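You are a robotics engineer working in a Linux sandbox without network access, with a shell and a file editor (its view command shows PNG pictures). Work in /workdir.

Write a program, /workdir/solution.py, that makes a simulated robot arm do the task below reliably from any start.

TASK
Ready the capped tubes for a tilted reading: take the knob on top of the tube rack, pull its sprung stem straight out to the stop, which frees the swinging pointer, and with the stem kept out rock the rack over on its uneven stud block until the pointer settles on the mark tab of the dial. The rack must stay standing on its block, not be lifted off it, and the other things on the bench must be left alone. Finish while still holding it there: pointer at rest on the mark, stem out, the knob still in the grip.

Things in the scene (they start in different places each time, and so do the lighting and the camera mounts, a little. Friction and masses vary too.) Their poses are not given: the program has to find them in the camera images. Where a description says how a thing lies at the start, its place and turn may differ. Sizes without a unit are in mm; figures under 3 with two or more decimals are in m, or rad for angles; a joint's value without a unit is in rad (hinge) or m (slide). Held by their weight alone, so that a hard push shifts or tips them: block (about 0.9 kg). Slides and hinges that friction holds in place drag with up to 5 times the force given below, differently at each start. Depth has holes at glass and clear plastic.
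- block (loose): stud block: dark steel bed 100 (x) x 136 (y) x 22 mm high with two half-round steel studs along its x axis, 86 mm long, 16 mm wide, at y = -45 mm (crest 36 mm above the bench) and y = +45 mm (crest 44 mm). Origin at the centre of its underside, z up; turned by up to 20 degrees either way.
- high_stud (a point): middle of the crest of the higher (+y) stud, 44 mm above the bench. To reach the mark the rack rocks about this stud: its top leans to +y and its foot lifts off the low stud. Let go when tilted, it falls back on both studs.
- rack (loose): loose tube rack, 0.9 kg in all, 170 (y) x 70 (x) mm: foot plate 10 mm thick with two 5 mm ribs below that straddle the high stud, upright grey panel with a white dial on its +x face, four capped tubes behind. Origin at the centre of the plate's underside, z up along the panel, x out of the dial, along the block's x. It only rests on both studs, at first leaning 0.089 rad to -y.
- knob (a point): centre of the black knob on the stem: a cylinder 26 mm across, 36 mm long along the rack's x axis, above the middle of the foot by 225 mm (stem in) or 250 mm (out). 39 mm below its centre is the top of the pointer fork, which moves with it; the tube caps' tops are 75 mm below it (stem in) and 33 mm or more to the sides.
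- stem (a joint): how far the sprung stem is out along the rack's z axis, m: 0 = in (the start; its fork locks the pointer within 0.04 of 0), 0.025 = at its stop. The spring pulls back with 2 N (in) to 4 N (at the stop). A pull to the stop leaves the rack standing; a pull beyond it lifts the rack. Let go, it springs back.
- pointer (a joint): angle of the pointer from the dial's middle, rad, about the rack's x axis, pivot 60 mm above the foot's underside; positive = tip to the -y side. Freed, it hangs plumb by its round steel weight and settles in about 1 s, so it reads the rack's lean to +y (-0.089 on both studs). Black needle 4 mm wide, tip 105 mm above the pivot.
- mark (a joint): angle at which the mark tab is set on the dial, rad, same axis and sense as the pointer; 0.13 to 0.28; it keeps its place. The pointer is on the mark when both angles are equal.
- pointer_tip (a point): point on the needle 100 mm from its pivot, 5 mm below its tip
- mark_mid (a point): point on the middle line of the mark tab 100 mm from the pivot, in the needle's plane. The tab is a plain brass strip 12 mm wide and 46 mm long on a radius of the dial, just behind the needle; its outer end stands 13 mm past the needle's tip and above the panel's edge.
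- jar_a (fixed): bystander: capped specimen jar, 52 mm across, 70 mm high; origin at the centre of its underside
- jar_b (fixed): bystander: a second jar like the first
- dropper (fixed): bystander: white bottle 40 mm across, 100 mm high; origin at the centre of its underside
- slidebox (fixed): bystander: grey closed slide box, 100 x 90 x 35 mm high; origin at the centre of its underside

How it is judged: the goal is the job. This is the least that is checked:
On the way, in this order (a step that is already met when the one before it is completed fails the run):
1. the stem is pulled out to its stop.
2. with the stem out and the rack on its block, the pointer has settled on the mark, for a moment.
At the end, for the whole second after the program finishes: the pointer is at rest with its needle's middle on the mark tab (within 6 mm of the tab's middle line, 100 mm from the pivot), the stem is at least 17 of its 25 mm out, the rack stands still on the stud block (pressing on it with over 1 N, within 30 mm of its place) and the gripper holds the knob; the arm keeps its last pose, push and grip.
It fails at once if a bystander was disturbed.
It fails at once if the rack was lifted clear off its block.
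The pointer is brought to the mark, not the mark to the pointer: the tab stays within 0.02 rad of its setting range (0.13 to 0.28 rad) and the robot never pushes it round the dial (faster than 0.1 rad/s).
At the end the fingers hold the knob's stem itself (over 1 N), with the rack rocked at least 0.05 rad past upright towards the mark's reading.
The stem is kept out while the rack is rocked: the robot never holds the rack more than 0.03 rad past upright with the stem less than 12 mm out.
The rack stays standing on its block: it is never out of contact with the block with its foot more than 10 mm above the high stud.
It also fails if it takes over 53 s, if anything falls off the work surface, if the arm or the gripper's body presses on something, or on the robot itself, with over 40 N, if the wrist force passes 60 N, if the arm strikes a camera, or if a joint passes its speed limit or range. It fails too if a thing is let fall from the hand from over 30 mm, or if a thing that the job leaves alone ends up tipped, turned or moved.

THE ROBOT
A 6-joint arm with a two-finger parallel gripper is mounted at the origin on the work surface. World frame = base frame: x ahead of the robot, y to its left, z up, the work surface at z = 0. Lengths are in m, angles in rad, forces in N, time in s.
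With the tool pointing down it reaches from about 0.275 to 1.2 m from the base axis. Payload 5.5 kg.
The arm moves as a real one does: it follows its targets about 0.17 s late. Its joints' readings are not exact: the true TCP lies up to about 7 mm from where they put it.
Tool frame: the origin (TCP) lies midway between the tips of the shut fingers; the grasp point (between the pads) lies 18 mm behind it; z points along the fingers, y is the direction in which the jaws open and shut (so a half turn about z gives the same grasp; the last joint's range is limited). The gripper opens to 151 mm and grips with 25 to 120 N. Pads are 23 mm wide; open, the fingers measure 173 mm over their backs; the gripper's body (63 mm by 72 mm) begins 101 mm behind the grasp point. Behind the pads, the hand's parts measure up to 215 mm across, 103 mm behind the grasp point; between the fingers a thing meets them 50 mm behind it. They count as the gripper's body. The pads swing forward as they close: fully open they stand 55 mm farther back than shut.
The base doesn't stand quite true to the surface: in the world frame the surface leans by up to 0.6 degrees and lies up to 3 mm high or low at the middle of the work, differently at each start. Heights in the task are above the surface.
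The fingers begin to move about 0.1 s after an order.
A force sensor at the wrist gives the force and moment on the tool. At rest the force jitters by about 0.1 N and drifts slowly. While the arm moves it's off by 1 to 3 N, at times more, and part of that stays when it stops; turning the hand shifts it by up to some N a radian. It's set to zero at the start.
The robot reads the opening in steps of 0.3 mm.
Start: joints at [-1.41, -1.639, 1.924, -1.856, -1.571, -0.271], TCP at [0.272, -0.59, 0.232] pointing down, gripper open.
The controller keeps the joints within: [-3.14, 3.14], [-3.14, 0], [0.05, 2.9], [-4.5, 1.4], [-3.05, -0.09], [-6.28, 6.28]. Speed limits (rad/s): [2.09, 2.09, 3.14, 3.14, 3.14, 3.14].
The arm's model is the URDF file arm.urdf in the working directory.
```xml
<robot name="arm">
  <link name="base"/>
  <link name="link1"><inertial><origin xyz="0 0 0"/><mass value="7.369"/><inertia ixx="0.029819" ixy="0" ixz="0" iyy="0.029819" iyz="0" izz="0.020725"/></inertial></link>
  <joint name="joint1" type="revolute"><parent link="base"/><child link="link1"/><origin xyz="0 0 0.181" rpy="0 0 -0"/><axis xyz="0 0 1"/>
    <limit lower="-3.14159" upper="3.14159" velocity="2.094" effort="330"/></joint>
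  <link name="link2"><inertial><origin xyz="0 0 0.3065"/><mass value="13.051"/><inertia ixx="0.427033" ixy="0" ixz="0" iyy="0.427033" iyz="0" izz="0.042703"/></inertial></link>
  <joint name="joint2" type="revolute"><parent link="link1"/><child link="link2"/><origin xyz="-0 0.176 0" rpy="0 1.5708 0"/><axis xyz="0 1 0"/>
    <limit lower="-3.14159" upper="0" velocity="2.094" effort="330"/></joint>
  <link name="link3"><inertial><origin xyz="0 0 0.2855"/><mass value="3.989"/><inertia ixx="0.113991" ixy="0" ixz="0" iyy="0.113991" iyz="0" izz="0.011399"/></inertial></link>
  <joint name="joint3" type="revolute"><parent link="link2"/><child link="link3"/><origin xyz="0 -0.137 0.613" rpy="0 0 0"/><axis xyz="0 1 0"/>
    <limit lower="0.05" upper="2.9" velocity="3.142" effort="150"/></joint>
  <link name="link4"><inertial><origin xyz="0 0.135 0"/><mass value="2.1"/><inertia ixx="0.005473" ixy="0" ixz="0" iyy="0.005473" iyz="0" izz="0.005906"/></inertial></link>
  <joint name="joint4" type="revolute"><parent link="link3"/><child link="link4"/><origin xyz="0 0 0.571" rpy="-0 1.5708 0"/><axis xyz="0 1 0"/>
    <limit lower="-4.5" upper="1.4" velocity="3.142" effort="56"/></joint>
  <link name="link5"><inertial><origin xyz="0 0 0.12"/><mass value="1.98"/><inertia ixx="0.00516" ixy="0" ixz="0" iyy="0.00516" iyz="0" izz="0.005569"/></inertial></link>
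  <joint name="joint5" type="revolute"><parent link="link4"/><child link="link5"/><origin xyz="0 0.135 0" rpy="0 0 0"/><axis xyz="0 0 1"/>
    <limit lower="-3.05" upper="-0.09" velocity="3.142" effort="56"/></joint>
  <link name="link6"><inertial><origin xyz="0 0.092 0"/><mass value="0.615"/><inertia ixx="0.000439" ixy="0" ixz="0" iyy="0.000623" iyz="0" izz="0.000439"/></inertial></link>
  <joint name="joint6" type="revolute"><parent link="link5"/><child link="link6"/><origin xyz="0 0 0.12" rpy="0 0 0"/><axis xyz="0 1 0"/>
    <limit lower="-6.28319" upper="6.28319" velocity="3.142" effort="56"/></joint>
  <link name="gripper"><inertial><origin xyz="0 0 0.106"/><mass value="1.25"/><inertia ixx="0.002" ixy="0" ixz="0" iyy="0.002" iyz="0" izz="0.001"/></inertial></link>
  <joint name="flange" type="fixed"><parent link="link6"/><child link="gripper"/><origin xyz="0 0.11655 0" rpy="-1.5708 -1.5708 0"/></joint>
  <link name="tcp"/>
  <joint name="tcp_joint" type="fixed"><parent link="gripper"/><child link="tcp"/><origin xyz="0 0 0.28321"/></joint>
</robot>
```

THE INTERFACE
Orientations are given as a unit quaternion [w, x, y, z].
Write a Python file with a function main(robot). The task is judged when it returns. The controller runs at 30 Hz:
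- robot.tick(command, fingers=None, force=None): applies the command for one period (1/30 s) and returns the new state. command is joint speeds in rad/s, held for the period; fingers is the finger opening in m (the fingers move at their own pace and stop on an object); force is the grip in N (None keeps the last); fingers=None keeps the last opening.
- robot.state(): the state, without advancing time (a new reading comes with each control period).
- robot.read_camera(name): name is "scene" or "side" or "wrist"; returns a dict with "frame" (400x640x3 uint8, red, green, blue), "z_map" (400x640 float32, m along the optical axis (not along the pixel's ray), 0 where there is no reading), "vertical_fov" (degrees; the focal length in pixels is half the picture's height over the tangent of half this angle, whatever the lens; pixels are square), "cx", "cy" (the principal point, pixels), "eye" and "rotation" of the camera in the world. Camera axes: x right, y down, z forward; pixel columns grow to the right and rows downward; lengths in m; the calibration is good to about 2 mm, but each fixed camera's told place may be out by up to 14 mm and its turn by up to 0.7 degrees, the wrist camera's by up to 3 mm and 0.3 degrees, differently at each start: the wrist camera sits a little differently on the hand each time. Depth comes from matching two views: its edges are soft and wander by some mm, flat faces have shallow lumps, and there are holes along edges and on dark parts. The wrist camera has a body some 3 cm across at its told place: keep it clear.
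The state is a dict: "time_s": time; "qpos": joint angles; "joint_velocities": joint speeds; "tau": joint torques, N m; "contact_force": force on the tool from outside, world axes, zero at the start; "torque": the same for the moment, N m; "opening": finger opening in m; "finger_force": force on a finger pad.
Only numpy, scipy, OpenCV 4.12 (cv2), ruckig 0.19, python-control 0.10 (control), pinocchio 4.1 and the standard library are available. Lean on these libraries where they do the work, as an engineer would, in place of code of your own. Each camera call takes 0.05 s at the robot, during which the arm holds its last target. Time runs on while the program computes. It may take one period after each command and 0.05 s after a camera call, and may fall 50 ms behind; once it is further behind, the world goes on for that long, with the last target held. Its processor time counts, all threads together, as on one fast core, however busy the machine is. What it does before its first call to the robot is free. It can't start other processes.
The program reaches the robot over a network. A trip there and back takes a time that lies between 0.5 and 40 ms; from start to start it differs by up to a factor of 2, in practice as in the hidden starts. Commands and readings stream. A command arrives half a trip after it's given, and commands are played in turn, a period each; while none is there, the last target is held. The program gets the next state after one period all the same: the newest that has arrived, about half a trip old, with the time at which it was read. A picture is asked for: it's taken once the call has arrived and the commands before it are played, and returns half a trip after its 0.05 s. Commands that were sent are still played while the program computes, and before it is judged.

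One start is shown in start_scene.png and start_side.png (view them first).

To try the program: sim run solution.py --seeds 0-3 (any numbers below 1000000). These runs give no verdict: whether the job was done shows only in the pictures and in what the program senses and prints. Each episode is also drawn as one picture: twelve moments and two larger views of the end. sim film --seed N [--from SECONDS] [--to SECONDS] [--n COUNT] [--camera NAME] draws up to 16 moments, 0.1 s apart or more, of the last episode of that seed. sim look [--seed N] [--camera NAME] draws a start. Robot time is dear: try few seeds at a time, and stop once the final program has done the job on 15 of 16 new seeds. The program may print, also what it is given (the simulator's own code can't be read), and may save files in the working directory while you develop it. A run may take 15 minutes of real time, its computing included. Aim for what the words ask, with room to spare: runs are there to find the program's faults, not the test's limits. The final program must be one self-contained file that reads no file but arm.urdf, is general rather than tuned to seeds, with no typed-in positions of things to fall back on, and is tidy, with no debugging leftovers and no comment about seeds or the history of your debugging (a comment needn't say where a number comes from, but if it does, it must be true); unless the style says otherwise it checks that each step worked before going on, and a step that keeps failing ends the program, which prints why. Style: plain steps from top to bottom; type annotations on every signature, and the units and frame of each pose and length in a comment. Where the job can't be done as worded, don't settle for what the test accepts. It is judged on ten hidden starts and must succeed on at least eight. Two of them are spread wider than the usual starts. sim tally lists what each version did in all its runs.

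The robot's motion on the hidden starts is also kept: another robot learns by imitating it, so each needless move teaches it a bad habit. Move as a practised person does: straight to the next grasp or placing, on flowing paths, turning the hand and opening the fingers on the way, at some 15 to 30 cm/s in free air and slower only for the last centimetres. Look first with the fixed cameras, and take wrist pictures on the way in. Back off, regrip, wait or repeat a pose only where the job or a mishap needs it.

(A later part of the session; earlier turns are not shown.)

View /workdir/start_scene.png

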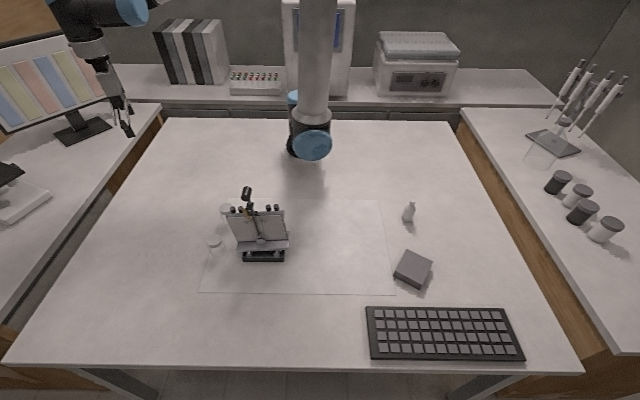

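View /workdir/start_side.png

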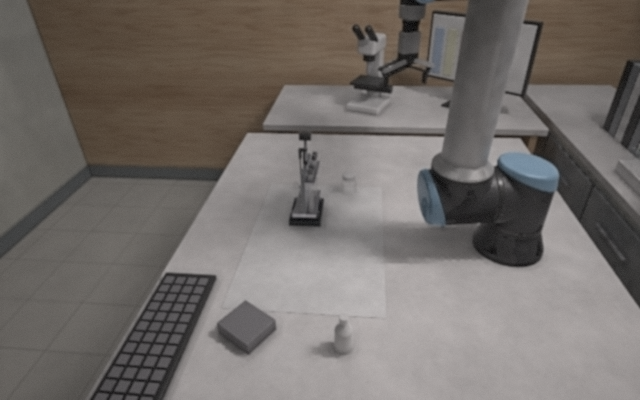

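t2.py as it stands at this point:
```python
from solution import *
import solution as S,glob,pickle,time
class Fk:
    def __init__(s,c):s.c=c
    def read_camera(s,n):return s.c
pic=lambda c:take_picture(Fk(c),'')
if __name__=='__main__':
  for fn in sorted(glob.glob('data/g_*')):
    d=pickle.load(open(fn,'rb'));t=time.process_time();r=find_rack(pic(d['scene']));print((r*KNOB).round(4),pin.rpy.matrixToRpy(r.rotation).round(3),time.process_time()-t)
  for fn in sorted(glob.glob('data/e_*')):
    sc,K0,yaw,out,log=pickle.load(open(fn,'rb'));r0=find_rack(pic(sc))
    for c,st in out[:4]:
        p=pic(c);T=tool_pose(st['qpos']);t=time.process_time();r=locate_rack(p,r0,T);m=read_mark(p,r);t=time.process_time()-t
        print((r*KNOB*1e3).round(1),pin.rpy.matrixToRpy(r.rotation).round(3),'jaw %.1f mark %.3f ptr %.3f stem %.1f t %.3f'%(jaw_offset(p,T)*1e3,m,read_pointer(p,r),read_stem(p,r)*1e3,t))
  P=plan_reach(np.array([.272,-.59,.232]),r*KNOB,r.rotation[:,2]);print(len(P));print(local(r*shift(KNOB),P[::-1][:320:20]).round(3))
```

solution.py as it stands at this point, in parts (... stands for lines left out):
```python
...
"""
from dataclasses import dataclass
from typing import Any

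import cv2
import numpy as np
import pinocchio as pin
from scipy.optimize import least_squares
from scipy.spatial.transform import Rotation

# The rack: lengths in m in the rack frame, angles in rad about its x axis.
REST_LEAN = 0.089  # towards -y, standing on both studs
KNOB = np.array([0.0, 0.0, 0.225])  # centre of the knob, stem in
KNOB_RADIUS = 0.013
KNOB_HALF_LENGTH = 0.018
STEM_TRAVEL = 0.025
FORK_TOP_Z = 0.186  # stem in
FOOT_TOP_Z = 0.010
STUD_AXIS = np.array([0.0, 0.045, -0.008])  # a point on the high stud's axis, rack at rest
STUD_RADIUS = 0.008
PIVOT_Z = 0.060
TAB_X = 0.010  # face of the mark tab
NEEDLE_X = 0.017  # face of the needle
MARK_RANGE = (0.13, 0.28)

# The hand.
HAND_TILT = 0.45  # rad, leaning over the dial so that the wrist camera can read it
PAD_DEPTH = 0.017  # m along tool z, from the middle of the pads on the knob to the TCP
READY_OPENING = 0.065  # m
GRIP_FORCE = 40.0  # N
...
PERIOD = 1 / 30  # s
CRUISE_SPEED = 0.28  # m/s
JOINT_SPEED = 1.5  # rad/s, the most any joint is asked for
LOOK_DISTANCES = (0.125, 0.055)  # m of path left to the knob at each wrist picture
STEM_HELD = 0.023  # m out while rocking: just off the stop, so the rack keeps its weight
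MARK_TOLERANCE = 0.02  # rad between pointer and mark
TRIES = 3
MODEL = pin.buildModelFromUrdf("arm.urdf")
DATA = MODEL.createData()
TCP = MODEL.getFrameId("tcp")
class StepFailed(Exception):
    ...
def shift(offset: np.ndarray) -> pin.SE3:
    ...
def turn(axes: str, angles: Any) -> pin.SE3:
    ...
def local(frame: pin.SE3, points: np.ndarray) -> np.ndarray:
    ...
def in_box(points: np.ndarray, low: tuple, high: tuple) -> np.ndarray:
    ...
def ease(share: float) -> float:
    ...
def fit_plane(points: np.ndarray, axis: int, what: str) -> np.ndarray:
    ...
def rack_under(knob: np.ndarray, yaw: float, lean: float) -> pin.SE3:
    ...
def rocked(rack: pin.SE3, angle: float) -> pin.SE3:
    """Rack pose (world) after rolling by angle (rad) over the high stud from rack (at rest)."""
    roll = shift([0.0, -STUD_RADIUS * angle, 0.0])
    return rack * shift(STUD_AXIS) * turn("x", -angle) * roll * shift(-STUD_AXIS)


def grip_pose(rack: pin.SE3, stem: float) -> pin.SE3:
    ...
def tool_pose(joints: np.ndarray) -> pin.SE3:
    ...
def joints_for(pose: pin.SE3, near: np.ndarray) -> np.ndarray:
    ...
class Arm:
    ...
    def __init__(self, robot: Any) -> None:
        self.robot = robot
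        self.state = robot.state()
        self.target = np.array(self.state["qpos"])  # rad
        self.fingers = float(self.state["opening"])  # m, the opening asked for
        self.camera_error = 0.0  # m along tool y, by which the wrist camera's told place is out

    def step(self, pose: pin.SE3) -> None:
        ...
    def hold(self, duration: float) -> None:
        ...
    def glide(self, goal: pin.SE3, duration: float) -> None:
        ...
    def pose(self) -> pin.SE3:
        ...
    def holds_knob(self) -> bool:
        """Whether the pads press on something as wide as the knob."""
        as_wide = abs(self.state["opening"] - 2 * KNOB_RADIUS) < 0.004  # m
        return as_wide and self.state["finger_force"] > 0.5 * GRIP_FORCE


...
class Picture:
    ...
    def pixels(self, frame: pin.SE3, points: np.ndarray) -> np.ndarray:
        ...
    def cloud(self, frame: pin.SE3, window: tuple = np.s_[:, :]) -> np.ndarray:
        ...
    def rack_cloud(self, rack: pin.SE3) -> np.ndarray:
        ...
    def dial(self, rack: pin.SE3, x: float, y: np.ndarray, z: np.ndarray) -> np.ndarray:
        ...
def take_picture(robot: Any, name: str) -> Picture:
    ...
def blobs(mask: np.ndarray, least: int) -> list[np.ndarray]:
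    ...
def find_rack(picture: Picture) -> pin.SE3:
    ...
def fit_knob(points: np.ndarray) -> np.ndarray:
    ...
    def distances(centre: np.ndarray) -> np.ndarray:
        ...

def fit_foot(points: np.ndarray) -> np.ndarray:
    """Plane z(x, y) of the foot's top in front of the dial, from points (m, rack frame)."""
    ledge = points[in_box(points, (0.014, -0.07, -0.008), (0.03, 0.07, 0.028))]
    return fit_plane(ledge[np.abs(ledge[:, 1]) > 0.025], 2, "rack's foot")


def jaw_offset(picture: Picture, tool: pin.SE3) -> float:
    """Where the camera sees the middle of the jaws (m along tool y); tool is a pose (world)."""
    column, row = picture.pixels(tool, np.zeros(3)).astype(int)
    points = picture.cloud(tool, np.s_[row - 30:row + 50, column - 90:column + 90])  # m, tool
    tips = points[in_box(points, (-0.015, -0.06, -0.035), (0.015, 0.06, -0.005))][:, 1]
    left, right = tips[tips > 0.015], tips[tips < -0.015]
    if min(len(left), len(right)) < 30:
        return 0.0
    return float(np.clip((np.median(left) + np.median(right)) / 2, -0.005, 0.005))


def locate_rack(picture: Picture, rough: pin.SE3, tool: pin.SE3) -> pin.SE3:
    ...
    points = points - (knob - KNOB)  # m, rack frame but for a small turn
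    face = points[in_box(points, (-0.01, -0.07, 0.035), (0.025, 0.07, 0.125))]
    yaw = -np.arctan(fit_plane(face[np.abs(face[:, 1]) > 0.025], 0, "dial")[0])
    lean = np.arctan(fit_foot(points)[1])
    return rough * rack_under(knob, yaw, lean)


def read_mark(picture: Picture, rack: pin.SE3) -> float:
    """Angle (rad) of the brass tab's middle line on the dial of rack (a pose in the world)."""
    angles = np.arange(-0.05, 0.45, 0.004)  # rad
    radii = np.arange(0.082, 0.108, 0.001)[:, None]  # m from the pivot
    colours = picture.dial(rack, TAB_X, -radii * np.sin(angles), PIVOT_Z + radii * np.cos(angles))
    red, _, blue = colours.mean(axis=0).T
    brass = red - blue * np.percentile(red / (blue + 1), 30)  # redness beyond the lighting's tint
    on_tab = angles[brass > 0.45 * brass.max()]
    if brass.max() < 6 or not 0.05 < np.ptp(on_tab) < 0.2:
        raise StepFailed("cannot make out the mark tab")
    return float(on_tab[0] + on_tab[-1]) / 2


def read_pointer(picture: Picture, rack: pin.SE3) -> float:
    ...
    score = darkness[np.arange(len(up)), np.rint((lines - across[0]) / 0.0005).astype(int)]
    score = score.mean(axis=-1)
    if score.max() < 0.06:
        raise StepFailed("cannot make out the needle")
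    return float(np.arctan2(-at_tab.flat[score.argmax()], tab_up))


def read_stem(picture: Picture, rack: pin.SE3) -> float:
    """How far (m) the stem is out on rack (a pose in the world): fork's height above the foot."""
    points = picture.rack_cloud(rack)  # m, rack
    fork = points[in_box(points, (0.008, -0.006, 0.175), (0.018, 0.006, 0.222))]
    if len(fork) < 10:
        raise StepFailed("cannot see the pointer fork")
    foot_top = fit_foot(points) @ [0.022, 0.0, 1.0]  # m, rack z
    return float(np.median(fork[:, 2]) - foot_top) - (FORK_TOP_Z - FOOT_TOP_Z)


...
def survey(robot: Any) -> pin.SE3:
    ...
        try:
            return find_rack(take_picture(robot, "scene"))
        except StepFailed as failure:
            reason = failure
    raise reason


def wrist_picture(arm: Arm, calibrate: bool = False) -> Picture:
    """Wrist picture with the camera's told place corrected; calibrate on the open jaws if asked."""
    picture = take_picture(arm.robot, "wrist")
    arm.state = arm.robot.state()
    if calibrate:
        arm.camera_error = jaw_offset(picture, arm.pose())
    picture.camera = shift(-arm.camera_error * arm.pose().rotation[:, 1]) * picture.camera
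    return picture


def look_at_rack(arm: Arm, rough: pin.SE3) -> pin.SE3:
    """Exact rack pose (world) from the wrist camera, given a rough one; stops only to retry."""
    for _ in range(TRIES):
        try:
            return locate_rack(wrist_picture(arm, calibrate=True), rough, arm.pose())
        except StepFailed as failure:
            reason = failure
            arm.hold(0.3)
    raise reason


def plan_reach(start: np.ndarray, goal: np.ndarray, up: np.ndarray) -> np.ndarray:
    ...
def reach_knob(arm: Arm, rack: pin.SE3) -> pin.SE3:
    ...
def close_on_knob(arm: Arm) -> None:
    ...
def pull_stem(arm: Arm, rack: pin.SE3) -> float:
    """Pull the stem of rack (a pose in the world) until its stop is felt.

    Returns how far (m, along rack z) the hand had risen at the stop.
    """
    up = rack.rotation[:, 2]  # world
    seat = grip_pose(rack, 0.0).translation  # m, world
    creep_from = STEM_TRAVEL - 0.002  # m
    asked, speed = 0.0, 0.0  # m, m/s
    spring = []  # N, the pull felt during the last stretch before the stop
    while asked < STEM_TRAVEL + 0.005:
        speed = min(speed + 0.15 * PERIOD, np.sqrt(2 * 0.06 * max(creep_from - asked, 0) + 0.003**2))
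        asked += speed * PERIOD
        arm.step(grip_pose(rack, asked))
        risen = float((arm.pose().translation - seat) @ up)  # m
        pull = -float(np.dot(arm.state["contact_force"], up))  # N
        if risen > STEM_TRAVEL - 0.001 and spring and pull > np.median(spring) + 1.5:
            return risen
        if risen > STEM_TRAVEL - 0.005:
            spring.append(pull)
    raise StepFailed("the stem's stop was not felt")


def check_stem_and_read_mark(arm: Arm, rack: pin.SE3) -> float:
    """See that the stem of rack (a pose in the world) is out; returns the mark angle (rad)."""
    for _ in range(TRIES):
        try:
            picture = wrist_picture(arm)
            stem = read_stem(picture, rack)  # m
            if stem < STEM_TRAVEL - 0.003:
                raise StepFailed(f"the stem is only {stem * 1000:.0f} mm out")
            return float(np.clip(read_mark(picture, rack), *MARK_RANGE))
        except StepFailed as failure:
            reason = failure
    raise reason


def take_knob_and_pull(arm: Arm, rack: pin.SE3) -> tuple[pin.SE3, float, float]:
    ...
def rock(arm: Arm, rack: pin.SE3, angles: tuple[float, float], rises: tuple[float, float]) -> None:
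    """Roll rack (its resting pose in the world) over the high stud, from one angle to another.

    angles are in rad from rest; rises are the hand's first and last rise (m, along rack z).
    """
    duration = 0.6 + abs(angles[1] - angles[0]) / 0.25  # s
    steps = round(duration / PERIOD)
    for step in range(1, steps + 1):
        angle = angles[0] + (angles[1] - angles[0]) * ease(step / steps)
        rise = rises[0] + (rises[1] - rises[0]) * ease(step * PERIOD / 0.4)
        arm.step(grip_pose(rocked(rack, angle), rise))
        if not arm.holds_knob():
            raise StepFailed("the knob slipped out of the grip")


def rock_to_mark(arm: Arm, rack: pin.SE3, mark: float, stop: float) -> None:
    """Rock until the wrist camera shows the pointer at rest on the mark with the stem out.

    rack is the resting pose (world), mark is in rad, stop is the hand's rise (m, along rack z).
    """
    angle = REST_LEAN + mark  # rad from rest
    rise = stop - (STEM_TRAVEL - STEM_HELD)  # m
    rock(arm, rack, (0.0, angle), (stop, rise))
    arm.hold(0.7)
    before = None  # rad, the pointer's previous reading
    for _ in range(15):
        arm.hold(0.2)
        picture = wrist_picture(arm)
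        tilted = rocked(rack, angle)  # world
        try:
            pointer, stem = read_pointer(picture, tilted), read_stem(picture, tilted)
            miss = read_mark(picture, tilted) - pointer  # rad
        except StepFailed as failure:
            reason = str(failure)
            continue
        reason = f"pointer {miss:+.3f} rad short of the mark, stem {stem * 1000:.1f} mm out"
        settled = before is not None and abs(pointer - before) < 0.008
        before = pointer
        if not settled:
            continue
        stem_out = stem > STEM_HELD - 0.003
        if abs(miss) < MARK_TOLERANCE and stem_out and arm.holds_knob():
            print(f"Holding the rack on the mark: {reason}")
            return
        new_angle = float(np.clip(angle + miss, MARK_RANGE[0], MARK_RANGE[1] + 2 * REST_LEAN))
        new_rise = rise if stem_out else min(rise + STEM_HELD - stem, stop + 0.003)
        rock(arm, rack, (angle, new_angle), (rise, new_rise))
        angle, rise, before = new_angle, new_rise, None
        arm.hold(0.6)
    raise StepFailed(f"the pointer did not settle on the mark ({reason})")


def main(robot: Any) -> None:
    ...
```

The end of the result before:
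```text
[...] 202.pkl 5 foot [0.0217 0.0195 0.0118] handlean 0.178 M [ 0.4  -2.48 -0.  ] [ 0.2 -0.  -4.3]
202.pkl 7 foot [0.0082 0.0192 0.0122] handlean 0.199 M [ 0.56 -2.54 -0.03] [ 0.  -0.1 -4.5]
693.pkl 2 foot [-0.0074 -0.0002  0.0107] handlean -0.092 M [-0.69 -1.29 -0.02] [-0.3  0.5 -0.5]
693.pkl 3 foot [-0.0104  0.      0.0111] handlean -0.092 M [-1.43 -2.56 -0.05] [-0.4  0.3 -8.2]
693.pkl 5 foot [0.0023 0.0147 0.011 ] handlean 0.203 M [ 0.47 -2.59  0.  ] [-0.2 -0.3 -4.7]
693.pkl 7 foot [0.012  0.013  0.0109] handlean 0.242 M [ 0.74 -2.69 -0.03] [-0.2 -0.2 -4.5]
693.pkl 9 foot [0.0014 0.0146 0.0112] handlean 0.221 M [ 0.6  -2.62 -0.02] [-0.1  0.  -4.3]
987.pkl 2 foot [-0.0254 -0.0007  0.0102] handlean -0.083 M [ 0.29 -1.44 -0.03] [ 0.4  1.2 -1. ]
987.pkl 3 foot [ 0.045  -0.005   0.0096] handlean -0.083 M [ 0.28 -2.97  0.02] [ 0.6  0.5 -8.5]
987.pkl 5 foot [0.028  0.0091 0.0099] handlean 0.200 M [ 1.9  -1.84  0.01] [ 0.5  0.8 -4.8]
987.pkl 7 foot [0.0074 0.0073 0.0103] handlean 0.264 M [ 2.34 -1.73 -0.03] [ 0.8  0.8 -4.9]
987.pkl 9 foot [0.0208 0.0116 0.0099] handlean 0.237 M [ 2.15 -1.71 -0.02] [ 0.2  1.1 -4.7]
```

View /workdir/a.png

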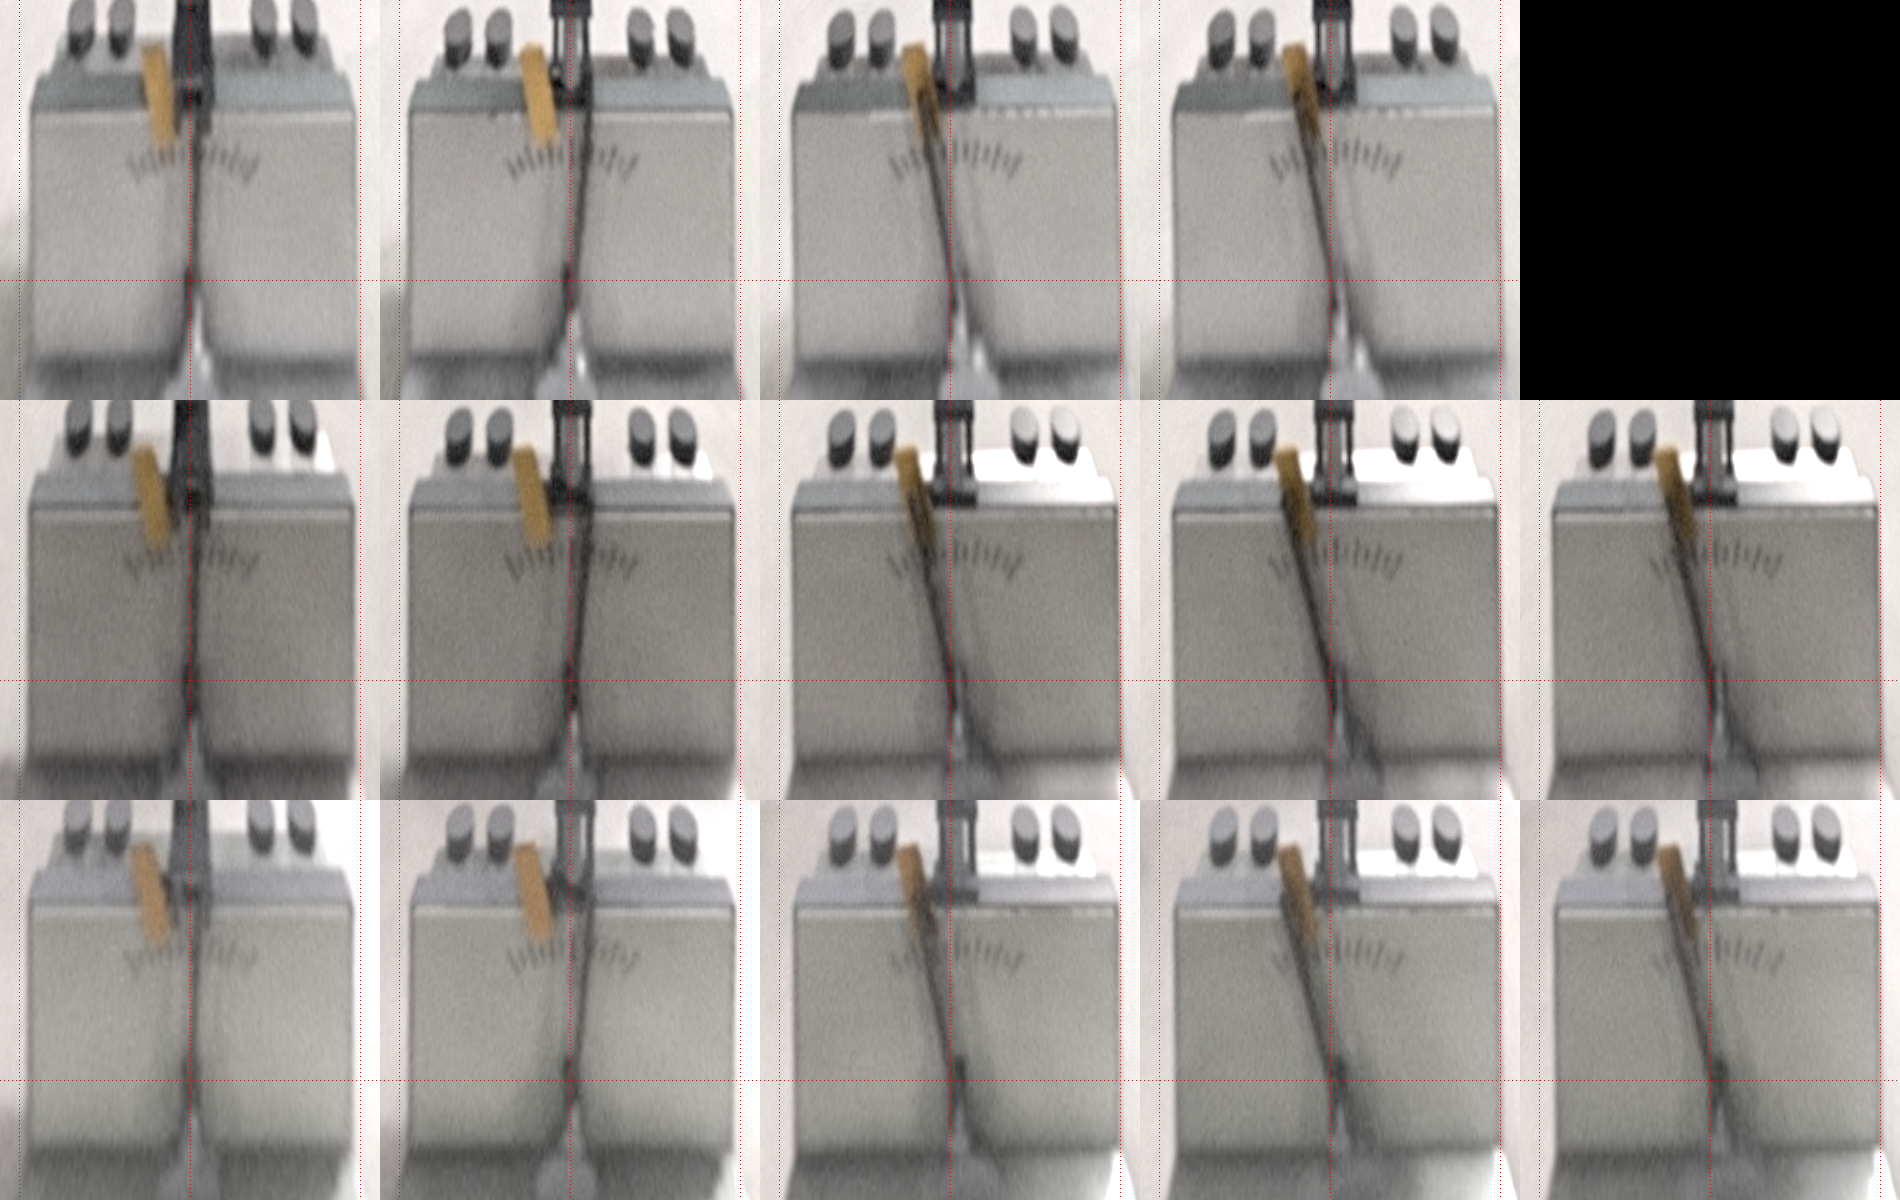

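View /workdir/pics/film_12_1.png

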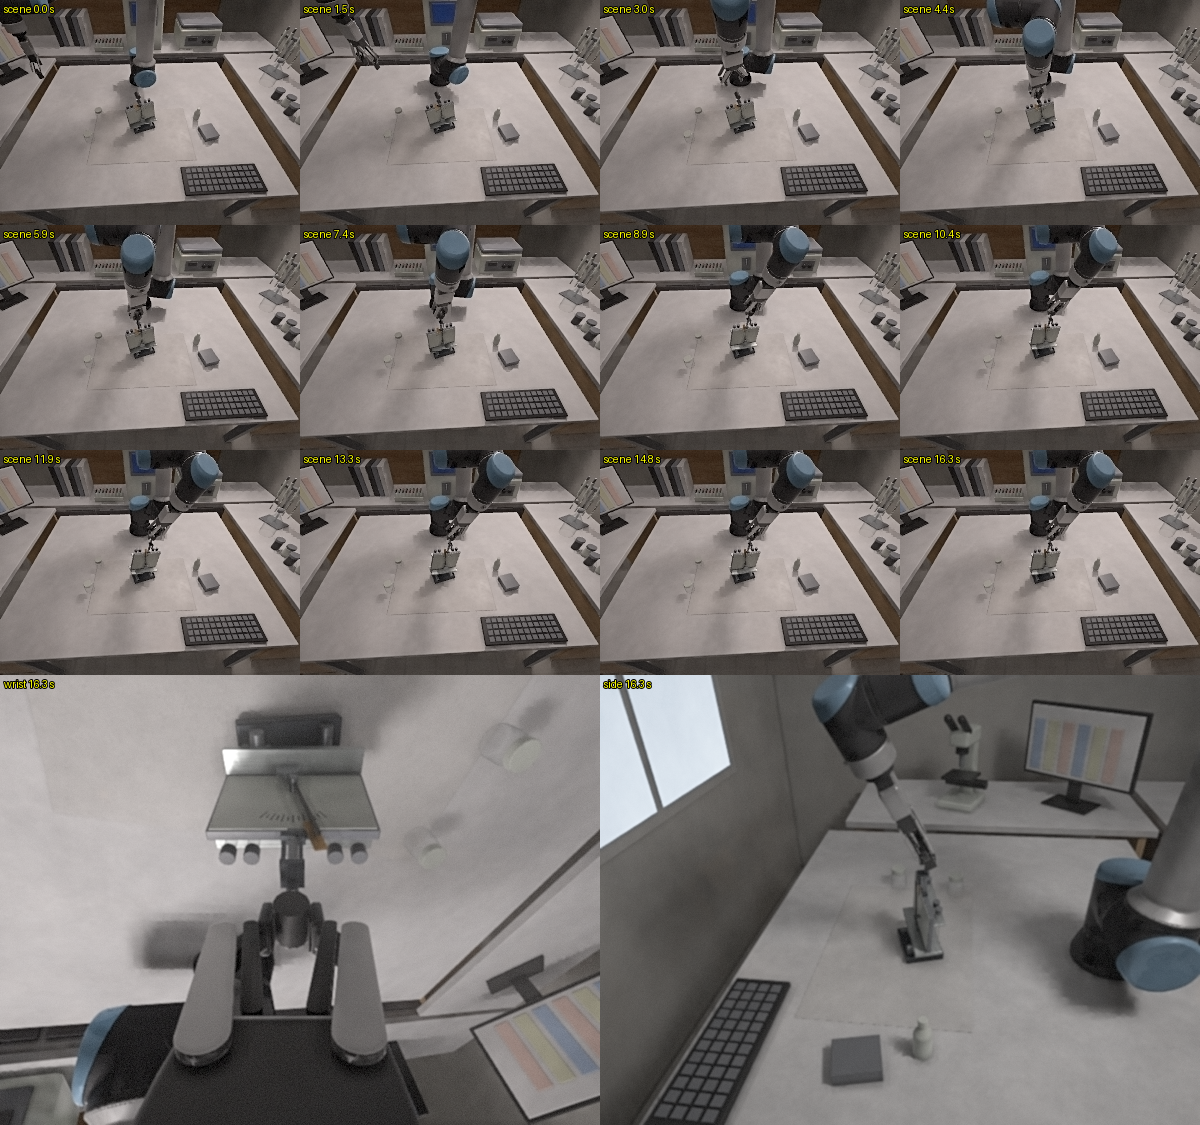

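```bash
cd /workdir; python3 - <<'E'
s=open('solution.py').read()
def rep(a,b):
    global s
    assert s.count(a)==1,(a,s.count(a)); s=s.replace(a,b)
def between(a,b,new):
    global s
    i=s.index(a);j=s.index(b,i);s=s[:i]+new+s[j:]
rep("STUD_RADIUS = 0.008\n","")
rep("TAB_X =","DIAL_X = 0.007  # face of the dial\nDIAL_HALF_WIDTH = 0.080\nTAB_X =")
rep('''after rolling by angle (rad) over the high stud from rack (at rest)."""
    roll = shift([0.0, -STUD_RADIUS * angle, 0.0])
    return rack * shift(STUD_AXIS) * turn("x", -angle) * roll * shift(-STUD_AXIS)''','''after rocking by angle (rad) about the high stud from rack (at rest)."""
    return rack * shift(STUD_AXIS) * turn("x", -angle) * shift(-STUD_AXIS)''')
rep("Roll rack (its resting pose in the world) over the high stud","Rock rack (its resting pose in the world) about the high stud")
rep('''        as_wide = abs(self.state["opening"] - 2 * KNOB_RADIUS) < 0.004  # m
''','''        as_wide = 0.018 < self.state["opening"] < 0.031  # m; the reading runs low under load
''')
between("def read_mark","def read_stem",'''def centre_dial(picture: Picture, rack: pin.SE3) -> pin.SE3:
    """rack (a pose in the world) moved sideways to lie midway between the dial's two edges."""
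    spacing = 0.00025  # m
    near_edge = DIAL_HALF_WIDTH + np.arange(-0.012, 0.012, spacing)  # m, rack y
    heights = PIVOT_Z + np.arange(-0.03, 0.04, 0.002)[:, None]  # m, rack z
    edges = []
    for side in (1, -1):
        grey = picture.dial(rack, DIAL_X, side * near_edge, heights).mean(axis=(0, 2))
        edges.append(gaussian_filter1d(np.abs(np.gradient(np.log(grey + 5))), 4))
    lag = np.correlate(edges[0], edges[1], "full").argmax() - (len(near_edge) - 1)
    return rack * shift([0.0, lag * spacing / 2, 0.0])


def read_mark(picture: Picture, rack: pin.SE3) -> float:
    """Angle (rad) of the brass tab's middle line on the dial of rack (a pose in the world)."""
    angles = np.arange(-0.05, 0.45, 0.002)  # rad
    radii = np.arange(0.101, 0.115, 0.001)[:, None]  # m from the pivot, where no needle hides it
    colours = picture.dial(rack, TAB_X, -radii * np.sin(angles), PIVOT_Z + radii * np.cos(angles))
    red, _, blue = colours.mean(axis=0).T
    brass = red - blue * np.percentile(red / (blue + 1), 30)  # redness beyond the lighting's tint
    on_tab = (brass > 0.5 * brass.max()) & (np.abs(angles - angles[brass.argmax()]) < 0.12)
    if brass.max() < 6 or not 0.05 < np.ptp(angles[on_tab]) < 0.2:
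        raise StepFailed("cannot make out the mark tab")
    return float(angles[on_tab].mean())


def read_pointer(picture: Picture, rack: pin.SE3) -> float:
    """Angle (rad) of the needle, a thin dark radius on the dial of rack (a pose in the world)."""
    angles = np.arange(-0.2, 0.45, 0.002)  # rad
    radii = np.arange(0.03, 0.1, 0.001)[:, None]  # m from the pivot
    y, z = -radii * np.sin(angles), PIVOT_Z + radii * np.cos(angles)  # m, rack
    left, middle, right = (np.log(picture.dial(rack, NEEDLE_X, y + aside, z)[..., 0] + 5).mean(0)
                           for aside in (-0.004, 0.0, 0.004))
    darkness = gaussian_filter1d((left + right) / 2 - middle, 5)
    if darkness.max() < 0.06:
        raise StepFailed("cannot make out the needle")
    return float(angles[darkness.argmax()])


''')
rep("from scipy.optimize","from scipy.ndimage import gaussian_filter1d\nfrom scipy.optimize")
rep("np.clip(read_mark(picture, rack), *MARK_RANGE)","np.clip(read_mark(picture, centre_dial(picture, rack)), *MARK_RANGE)")
rep("tilted = rocked(rack, angle)  # world","tilted = centre_dial(picture, rocked(rack, angle))  # world")
# hand-eye
rep('''        self.camera_error = 0.0  # m along tool y, by which the wrist camera's told place is out
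''','''        self.mount = self.pose().actInv(take_picture(robot, "wrist").camera)  # told, tool frame
        self.mount_error = 0.0  # m along tool y, by which the wrist camera's told place is out
''')
between("def wrist_picture","def look_at_rack",'''def wrist_picture(arm: Arm, calibrate: bool = False) -> tuple[Picture, pin.SE3]:
    """Wrist picture, and the tool pose (world) at which it was taken.

    The camera's told place is corrected sideways; calibrate measures that on the open jaws.
    """
    picture = take_picture(arm.robot, "wrist")
    tool = picture.camera * arm.mount.inverse()  # world
    if calibrate:
        arm.mount_error = jaw_offset(picture, tool)
    picture.camera = tool * shift([0.0, -arm.mount_error, 0.0]) * arm.mount
    return picture, tool


''')
rep("            return locate_rack(wrist_picture(arm, calibrate=True), rough, arm.pose())","            picture, tool = wrist_picture(arm, calibrate=True)\n            return locate_rack(picture, rough, tool)")
s=s.replace("picture = wrist_picture(arm)","picture, _ = wrist_picture(arm)")
rep('''pull > np.median(spring) + 1.5:
            return risen''','''pull > np.median(spring) + 1.0:
            arm.step(grip_pose(rack, risen - 0.0005))  # the arm lags: call back the rest
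            return risen''')
open('solution.py','w').write(s)
E
cat > rect.py <<'E'
import sys,pickle
from t2 import *
rows=[]
for fn in sys.argv[1:]:
    log,pics,ev=pickle.load(open(fn,'rb'));off=[e[2] for e in ev if e[0]=='jaw_offset'][-1];r=[]
    items=[(e[3],pin.SE3(e[4][0])) for e in ev if e[0]=='read_stem'];items.append((len(pics)-2,items[-1][1]))
    for k,(i,rack0) in enumerate(items):
        p=pic(pics[i][1]);T=tool_pose(pics[i][2]['qpos']);p.camera=shift(-off*T.rotation[:,1])*p.camera
        rack=centre_dial(p,rack0);m,a=read_mark(p,rack),read_pointer(p,rack)
        y=np.arange(-.09,.09,.0006);z=np.arange(.2,.03,-.0006)[:,None]
        im=np.clip(p.dial(rack,TAB_X,y,z)[...,::-1]*1.4,0,255).astype('u1').copy()
        for yy in(-.08,0,.08):x=int((yy+.09)/.0006);im[::6,x]=(0,0,255)
        for ang,rs,c in((m,(.119,.125,.131),(255,0,0)),(a,(.02,.04,.06),(0,255,0))):
            for rr in rs:cv2.circle(im,(int((.09-rr*np.sin(ang))/.0006),int((.14-rr*np.cos(ang)+(.01 if rr<.1 else 0))/.0006)),1,c,-1)
        if k in(0,len(items)-1):r.append(im)
        ft=fit_foot(p.rack_cloud(rack))[1];hl=-pin.rpy.matrixToRpy(rack.rotation)[0]
        print(fn[-7:],i,'dy %.1f mark %.3f ptr %.3f hand %.3f roll %.3f stem %.1f'%(rack0.actInv(rack).translation[1]*1e3,m,a,hl,ft,read_stem(p,rack)*1e3))
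    rows.append(np.hstack(r))
while len(rows)%3:rows.append(rows[0]*0)
cv2.imwrite('a.png',np.vstack([np.hstack(rows[i:i+3]) for i in range(0,len(rows),3)]))
E
python3 rect.py data/r_*; mkdir -p old; mv data/r_* old/
sed -i "s/L.pics\[0\]\[1\]\['eye'\]/L.pics[1][1]['eye']/; s/read_stem read_mark/read_stem read_mark/" wrap.txt
cat solution.py wrap.txt > dev.py; sim run dev.py --seeds 3-5; python3 rect.py data/r_*; cp a.png b.png; python3 plot.py data/r_*
```

View /workdir/a.png

View /workdir/b.png

```text
202.pkl 3 dy 0.5 mark 0.175 ptr -0.086 hand -0.079 roll 0.004 stem 23.8
202.pkl 4 dy 3.6 mark 0.193 ptr 0.178 hand 0.178 roll 0.018 stem 20.2
202.pkl 5 dy 3.6 mark 0.192 ptr 0.180 hand 0.178 roll 0.018 stem 20.8
202.pkl 6 dy 3.8 mark 0.192 ptr 0.194 hand 0.199 roll 0.017 stem 20.1
202.pkl 7 dy 3.8 mark 0.193 ptr 0.194 hand 0.199 roll 0.019 stem 20.4
202.pkl 8 dy 3.8 mark 0.192 ptr 0.194 hand 0.199 roll 0.017 stem 20.2
693.pkl 3 dy 0.6 mark 0.212 ptr -0.088 hand -0.092 roll -0.000 stem 24.5
693.pkl 4 dy 3.0 mark 0.227 ptr 0.208 hand 0.203 roll 0.009 stem 22.0
693.pkl 5 dy 3.0 mark 0.227 ptr 0.210 hand 0.203 roll 0.015 stem 21.7
693.pkl 6 dy 3.5 mark 0.229 ptr 0.244 hand 0.242 roll 0.015 stem 21.7
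693.pkl 7 dy 3.4 mark 0.227 ptr 0.244 hand 0.242 roll 0.013 stem 21.8
693.pkl 8 dy 3.2 mark 0.229 ptr 0.228 hand 0.221 roll 0.014 stem 22.0
693.pkl 9 dy 3.4 mark 0.230 ptr 0.228 hand 0.221 roll 0.015 stem 21.7
693.pkl 10 dy 3.4 mark 0.229 ptr 0.230 hand 0.221 roll 0.014 stem 21.7
987.pkl 3 dy 0.6 mark 0.200 ptr -0.094 hand -0.083 roll -0.005 stem 25.2
987.pkl 4 dy 3.4 mark 0.222 ptr 0.186 hand 0.200 roll 0.010 stem 23.1
987.pkl 5 dy 3.3 mark 0.221 ptr 0.186 hand 0.200 roll 0.010 stem 23.0
987.pkl 6 dy 4.0 mark 0.213 ptr 0.252 hand 0.264 roll 0.013 stem 23.2
987.pkl 7 dy 4.0 mark 0.214 ptr 0.252 hand 0.264 roll 0.009 stem 23.2
987.pkl 8 dy 3.9 mark 0.220 ptr 0.228 hand 0.237 roll 0.011 stem 23.2
987.pkl 9 dy 3.9 mark 0.220 ptr 0.232 hand 0.237 roll 0.012 stem 23.1
987.pkl 10 dy 3.9 mark 0.220 ptr 0.228 hand 0.237 roll 0.011 stem 22.8
987.pkl 11 dy 3.9 mark 0.220 ptr 0.230 hand 0.237 roll 0.011 stem 23.3
987.pkl 12 dy 3.9 mark 0.220 ptr 0.232 hand 0.237 roll 0.009 stem 23.0
seed 3: ran (11.93 s)
  peaks (forces smoothed over 0.04 s; joint_speed as a share of its limit): {'wrist_N': 7.15, 'joint_speed': 0.27}
  printed:
    Holding the rack on the mark: pointer -0.012 rad short of the mark, stem 20.8 mm out
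    rack@0.1 [ 566.9 -182.4  262.1][ 0.089 -0.     0.049]; offset@2.4 0.0009; rack@2.4 [ 556.6 -190.6  267.6][ 0.073 -0.001  0.059]; offset@2.9 0.0010; rack@2.9 [ 556.5 -190.1  267.9][ 0.081 -0.001  0.056]; knob@4.1 ; stem@6.3 0.0258; stem@6.4 0.0238; mark@6.4 0.2520; rock@8.3 ; pointer@9.3 0.2800; stem@9.3 0.0210; mark@9.3 0.2680; pointer@9.5 0.2800; stem@9.5 0.0208; mark@9.5 0.2680
    data/r_1799222609_685.pkl
seed 4: ran (14.33 s)
  peaks (forces smoothed over 0.04 s; joint_speed as a share of its limit): {'wrist_N': 6.6, 'joint_speed': 0.24}
  printed:
    Holding the rack on the mark: pointer +0.001 rad short of the mark, stem 21.3 mm out
    rack@0.1 [600.5  18.  262.9][ 0.089  0.    -0.274]; offset@3.0 0.0011; rack@3.0 [594.6  14.3 269.1][ 0.085  0.001 -0.285]; offset@3.5 0.0011; rack@3.5 [595.   14.5 269.2][ 0.081  0.001 -0.29 ]; knob@4.7 ; stem@6.9 0.0257; stem@6.9 0.0241; mark@6.9 0.2600; rock@8.9 ; pointer@9.9 0.2500; stem@9.9 0.0214; mark@9.9 0.2780; pointer@10.1 0.2520; stem@10.1 0.0212; mark@10.1 0.2770; rock@10.8 ; pointer@11.7 0.2740; stem@11.7 0.0212; mark@11.7 0.2760; pointer@11.9 0.2740; stem@11.9 0.0213; mark@11.9 0.2750
    data/r_1799222612_712.pkl
seed 5: ran (12.51 s)
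  peaks (forces smoothed over 0.04 s; joint_speed as a share of its limit): {'wrist_N': 7.04, 'joint_speed': 0.25}
  printed:
    Holding the rack on the mark: pointer +0.015 rad short of the mark, stem 22.5 mm out
    rack@0.1 [672.5 124.6 265.8][ 0.089  0.    -0.129]; offset@3.5 0.0021; rack@3.5 [663.6 126.1 265.7][ 0.086  0.002 -0.147]; offset@3.9 0.0020; rack@3.9 [663.9 127.7 265.9][ 0.093  0.002 -0.153]; knob@5.2 ; stem@7.3 0.0258; stem@7.4 0.0250; mark@7.4 0.1340; rock@8.9 ; pointer@9.8 0.1320; stem@9.8 0.0225; mark@9.8 0.1480; pointer@10.1 0.1320; stem@10.1 0.0225; mark@10.1 0.1470
    data/r_1799222610_708.pkl
seed 3 drawn, picture: /workdir/pics/film_15_3.png
seed 4 drawn, picture: /workdir/pics/film_15_4.png
seed 5 drawn, picture: /workdir/pics/film_15_5.png
3 run
685.pkl 4 dy 1.5 mark 0.252 ptr -0.082 hand -0.081 roll 0.000 stem 23.8
685.pkl 5 dy 0.0 mark 0.268 ptr 0.280 hand 0.260 roll 0.013 stem 21.0
685.pkl 6 dy 0.0 mark 0.268 ptr 0.280 hand 0.260 roll 0.018 stem 20.8
685.pkl 7 dy 0.0 mark 0.268 ptr 0.280 hand 0.260 roll 0.013 stem 20.9
708.pkl 4 dy -0.2 mark 0.134 ptr -0.100 hand -0.093 roll -0.010 stem 25.1
708.pkl 5 dy 0.0 mark 0.148 ptr 0.132 hand 0.130 roll -0.000 stem 22.5
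708.pkl 6 dy 0.0 mark 0.147 ptr 0.132 hand 0.130 roll -0.001 stem 22.5
708.pkl 7 dy 0.0 mark 0.147 ptr 0.132 hand 0.130 roll 0.001 stem 22.8
712.pkl 4 dy 0.2 mark 0.260 ptr -0.094 hand -0.081 roll -0.004 stem 24.1
712.pkl 5 dy 0.0 mark 0.278 ptr 0.250 hand 0.268 roll 0.010 stem 21.4
712.pkl 6 dy 0.0 mark 0.277 ptr 0.252 hand 0.268 roll 0.013 stem 21.2
712.pkl 7 dy 0.0 mark 0.276 ptr 0.274 hand 0.293 roll 0.009 stem 21.2
712.pkl 8 dy 0.0 mark 0.275 ptr 0.274 hand 0.293 roll 0.010 stem 21.3
712.pkl 9 dy 0.0 mark 0.276 ptr 0.274 hand 0.293 roll 0.010 stem 21.4
23.9:4.9 24.0:4.7 24.1:4.7 24.2:4.7 24.3:4.9 24.4:4.7 24.5:4.9 24.6:5.0 24.7:4.9 24.8:5.0 24.9:4.9 25.0:5.0 25.1:4.7 25.2:4.7 25.3:4.7 25.4:5.1 25.5:4.8 25.6:4.7 25.7:5.4 25.8:7.3 25.8:7.5 25.6:4.5 25.5:4.6 25.5:4.6 25.4:4.4 25.4:4.4 25.3:4.4 25.3:4.2 25.2:4.4 25.1:4.5 25.0:4.6 24.9:4.6 24.9:4.4 24.8:4.7 24.8:4.7 24.9:4.7 25.0:4.8 25.1:4.3 25.3:4.2 25.5:4.7
23.9:4.4 24.0:4.5 24.1:4.5 24.2:4.5 24.3:4.4 24.4:4.6 24.5:4.4 24.6:4.6 24.7:4.6 24.8:4.5 24.9:4.6 25.0:4.6 25.1:4.8 25.2:4.7 25.3:4.7 25.4:4.5 25.5:4.6 25.6:4.7 25.7:4.4 25.8:6.8 25.8:7.6 25.6:4.2 25.5:4.4 25.4:4.5 25.4:4.1 25.4:4.2 25.3:4.2 25.3:4.4 25.2:4.1 25.1:4.3 25.0:4.5 24.9:4.3 24.9:3.6 24.9:4.2 24.9:4.2 25.0:4.1 25.1:4.3 25.2:4.3 25.4:4.2 25.5:3.9
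23.8:4.8 23.9:4.8 24.0:4.4 24.1:4.8 24.2:4.6 24.3:4.7 24.4:4.6 24.5:4.5 24.6:4.8 24.7:4.7 24.8:4.6 24.9:4.8 25.0:4.4 25.1:4.6 25.2:4.6 25.3:4.5 25.4:4.6 25.5:4.8 25.6:4.7 25.7:6.9 25.8:7.2 25.6:4.1 25.5:4.4 25.4:4.4 25.4:4.2 25.3:4.4 25.3:4.4 25.2:4.2 25.1:4.2 25.0:4.2 25.0:3.9 24.9:4.1 24.8:4.0 24.8:4.1 24.8:4.3 24.9:4.2 25.0:3.9 25.1:4.0 25.3:3.8 25.4:3.9
```

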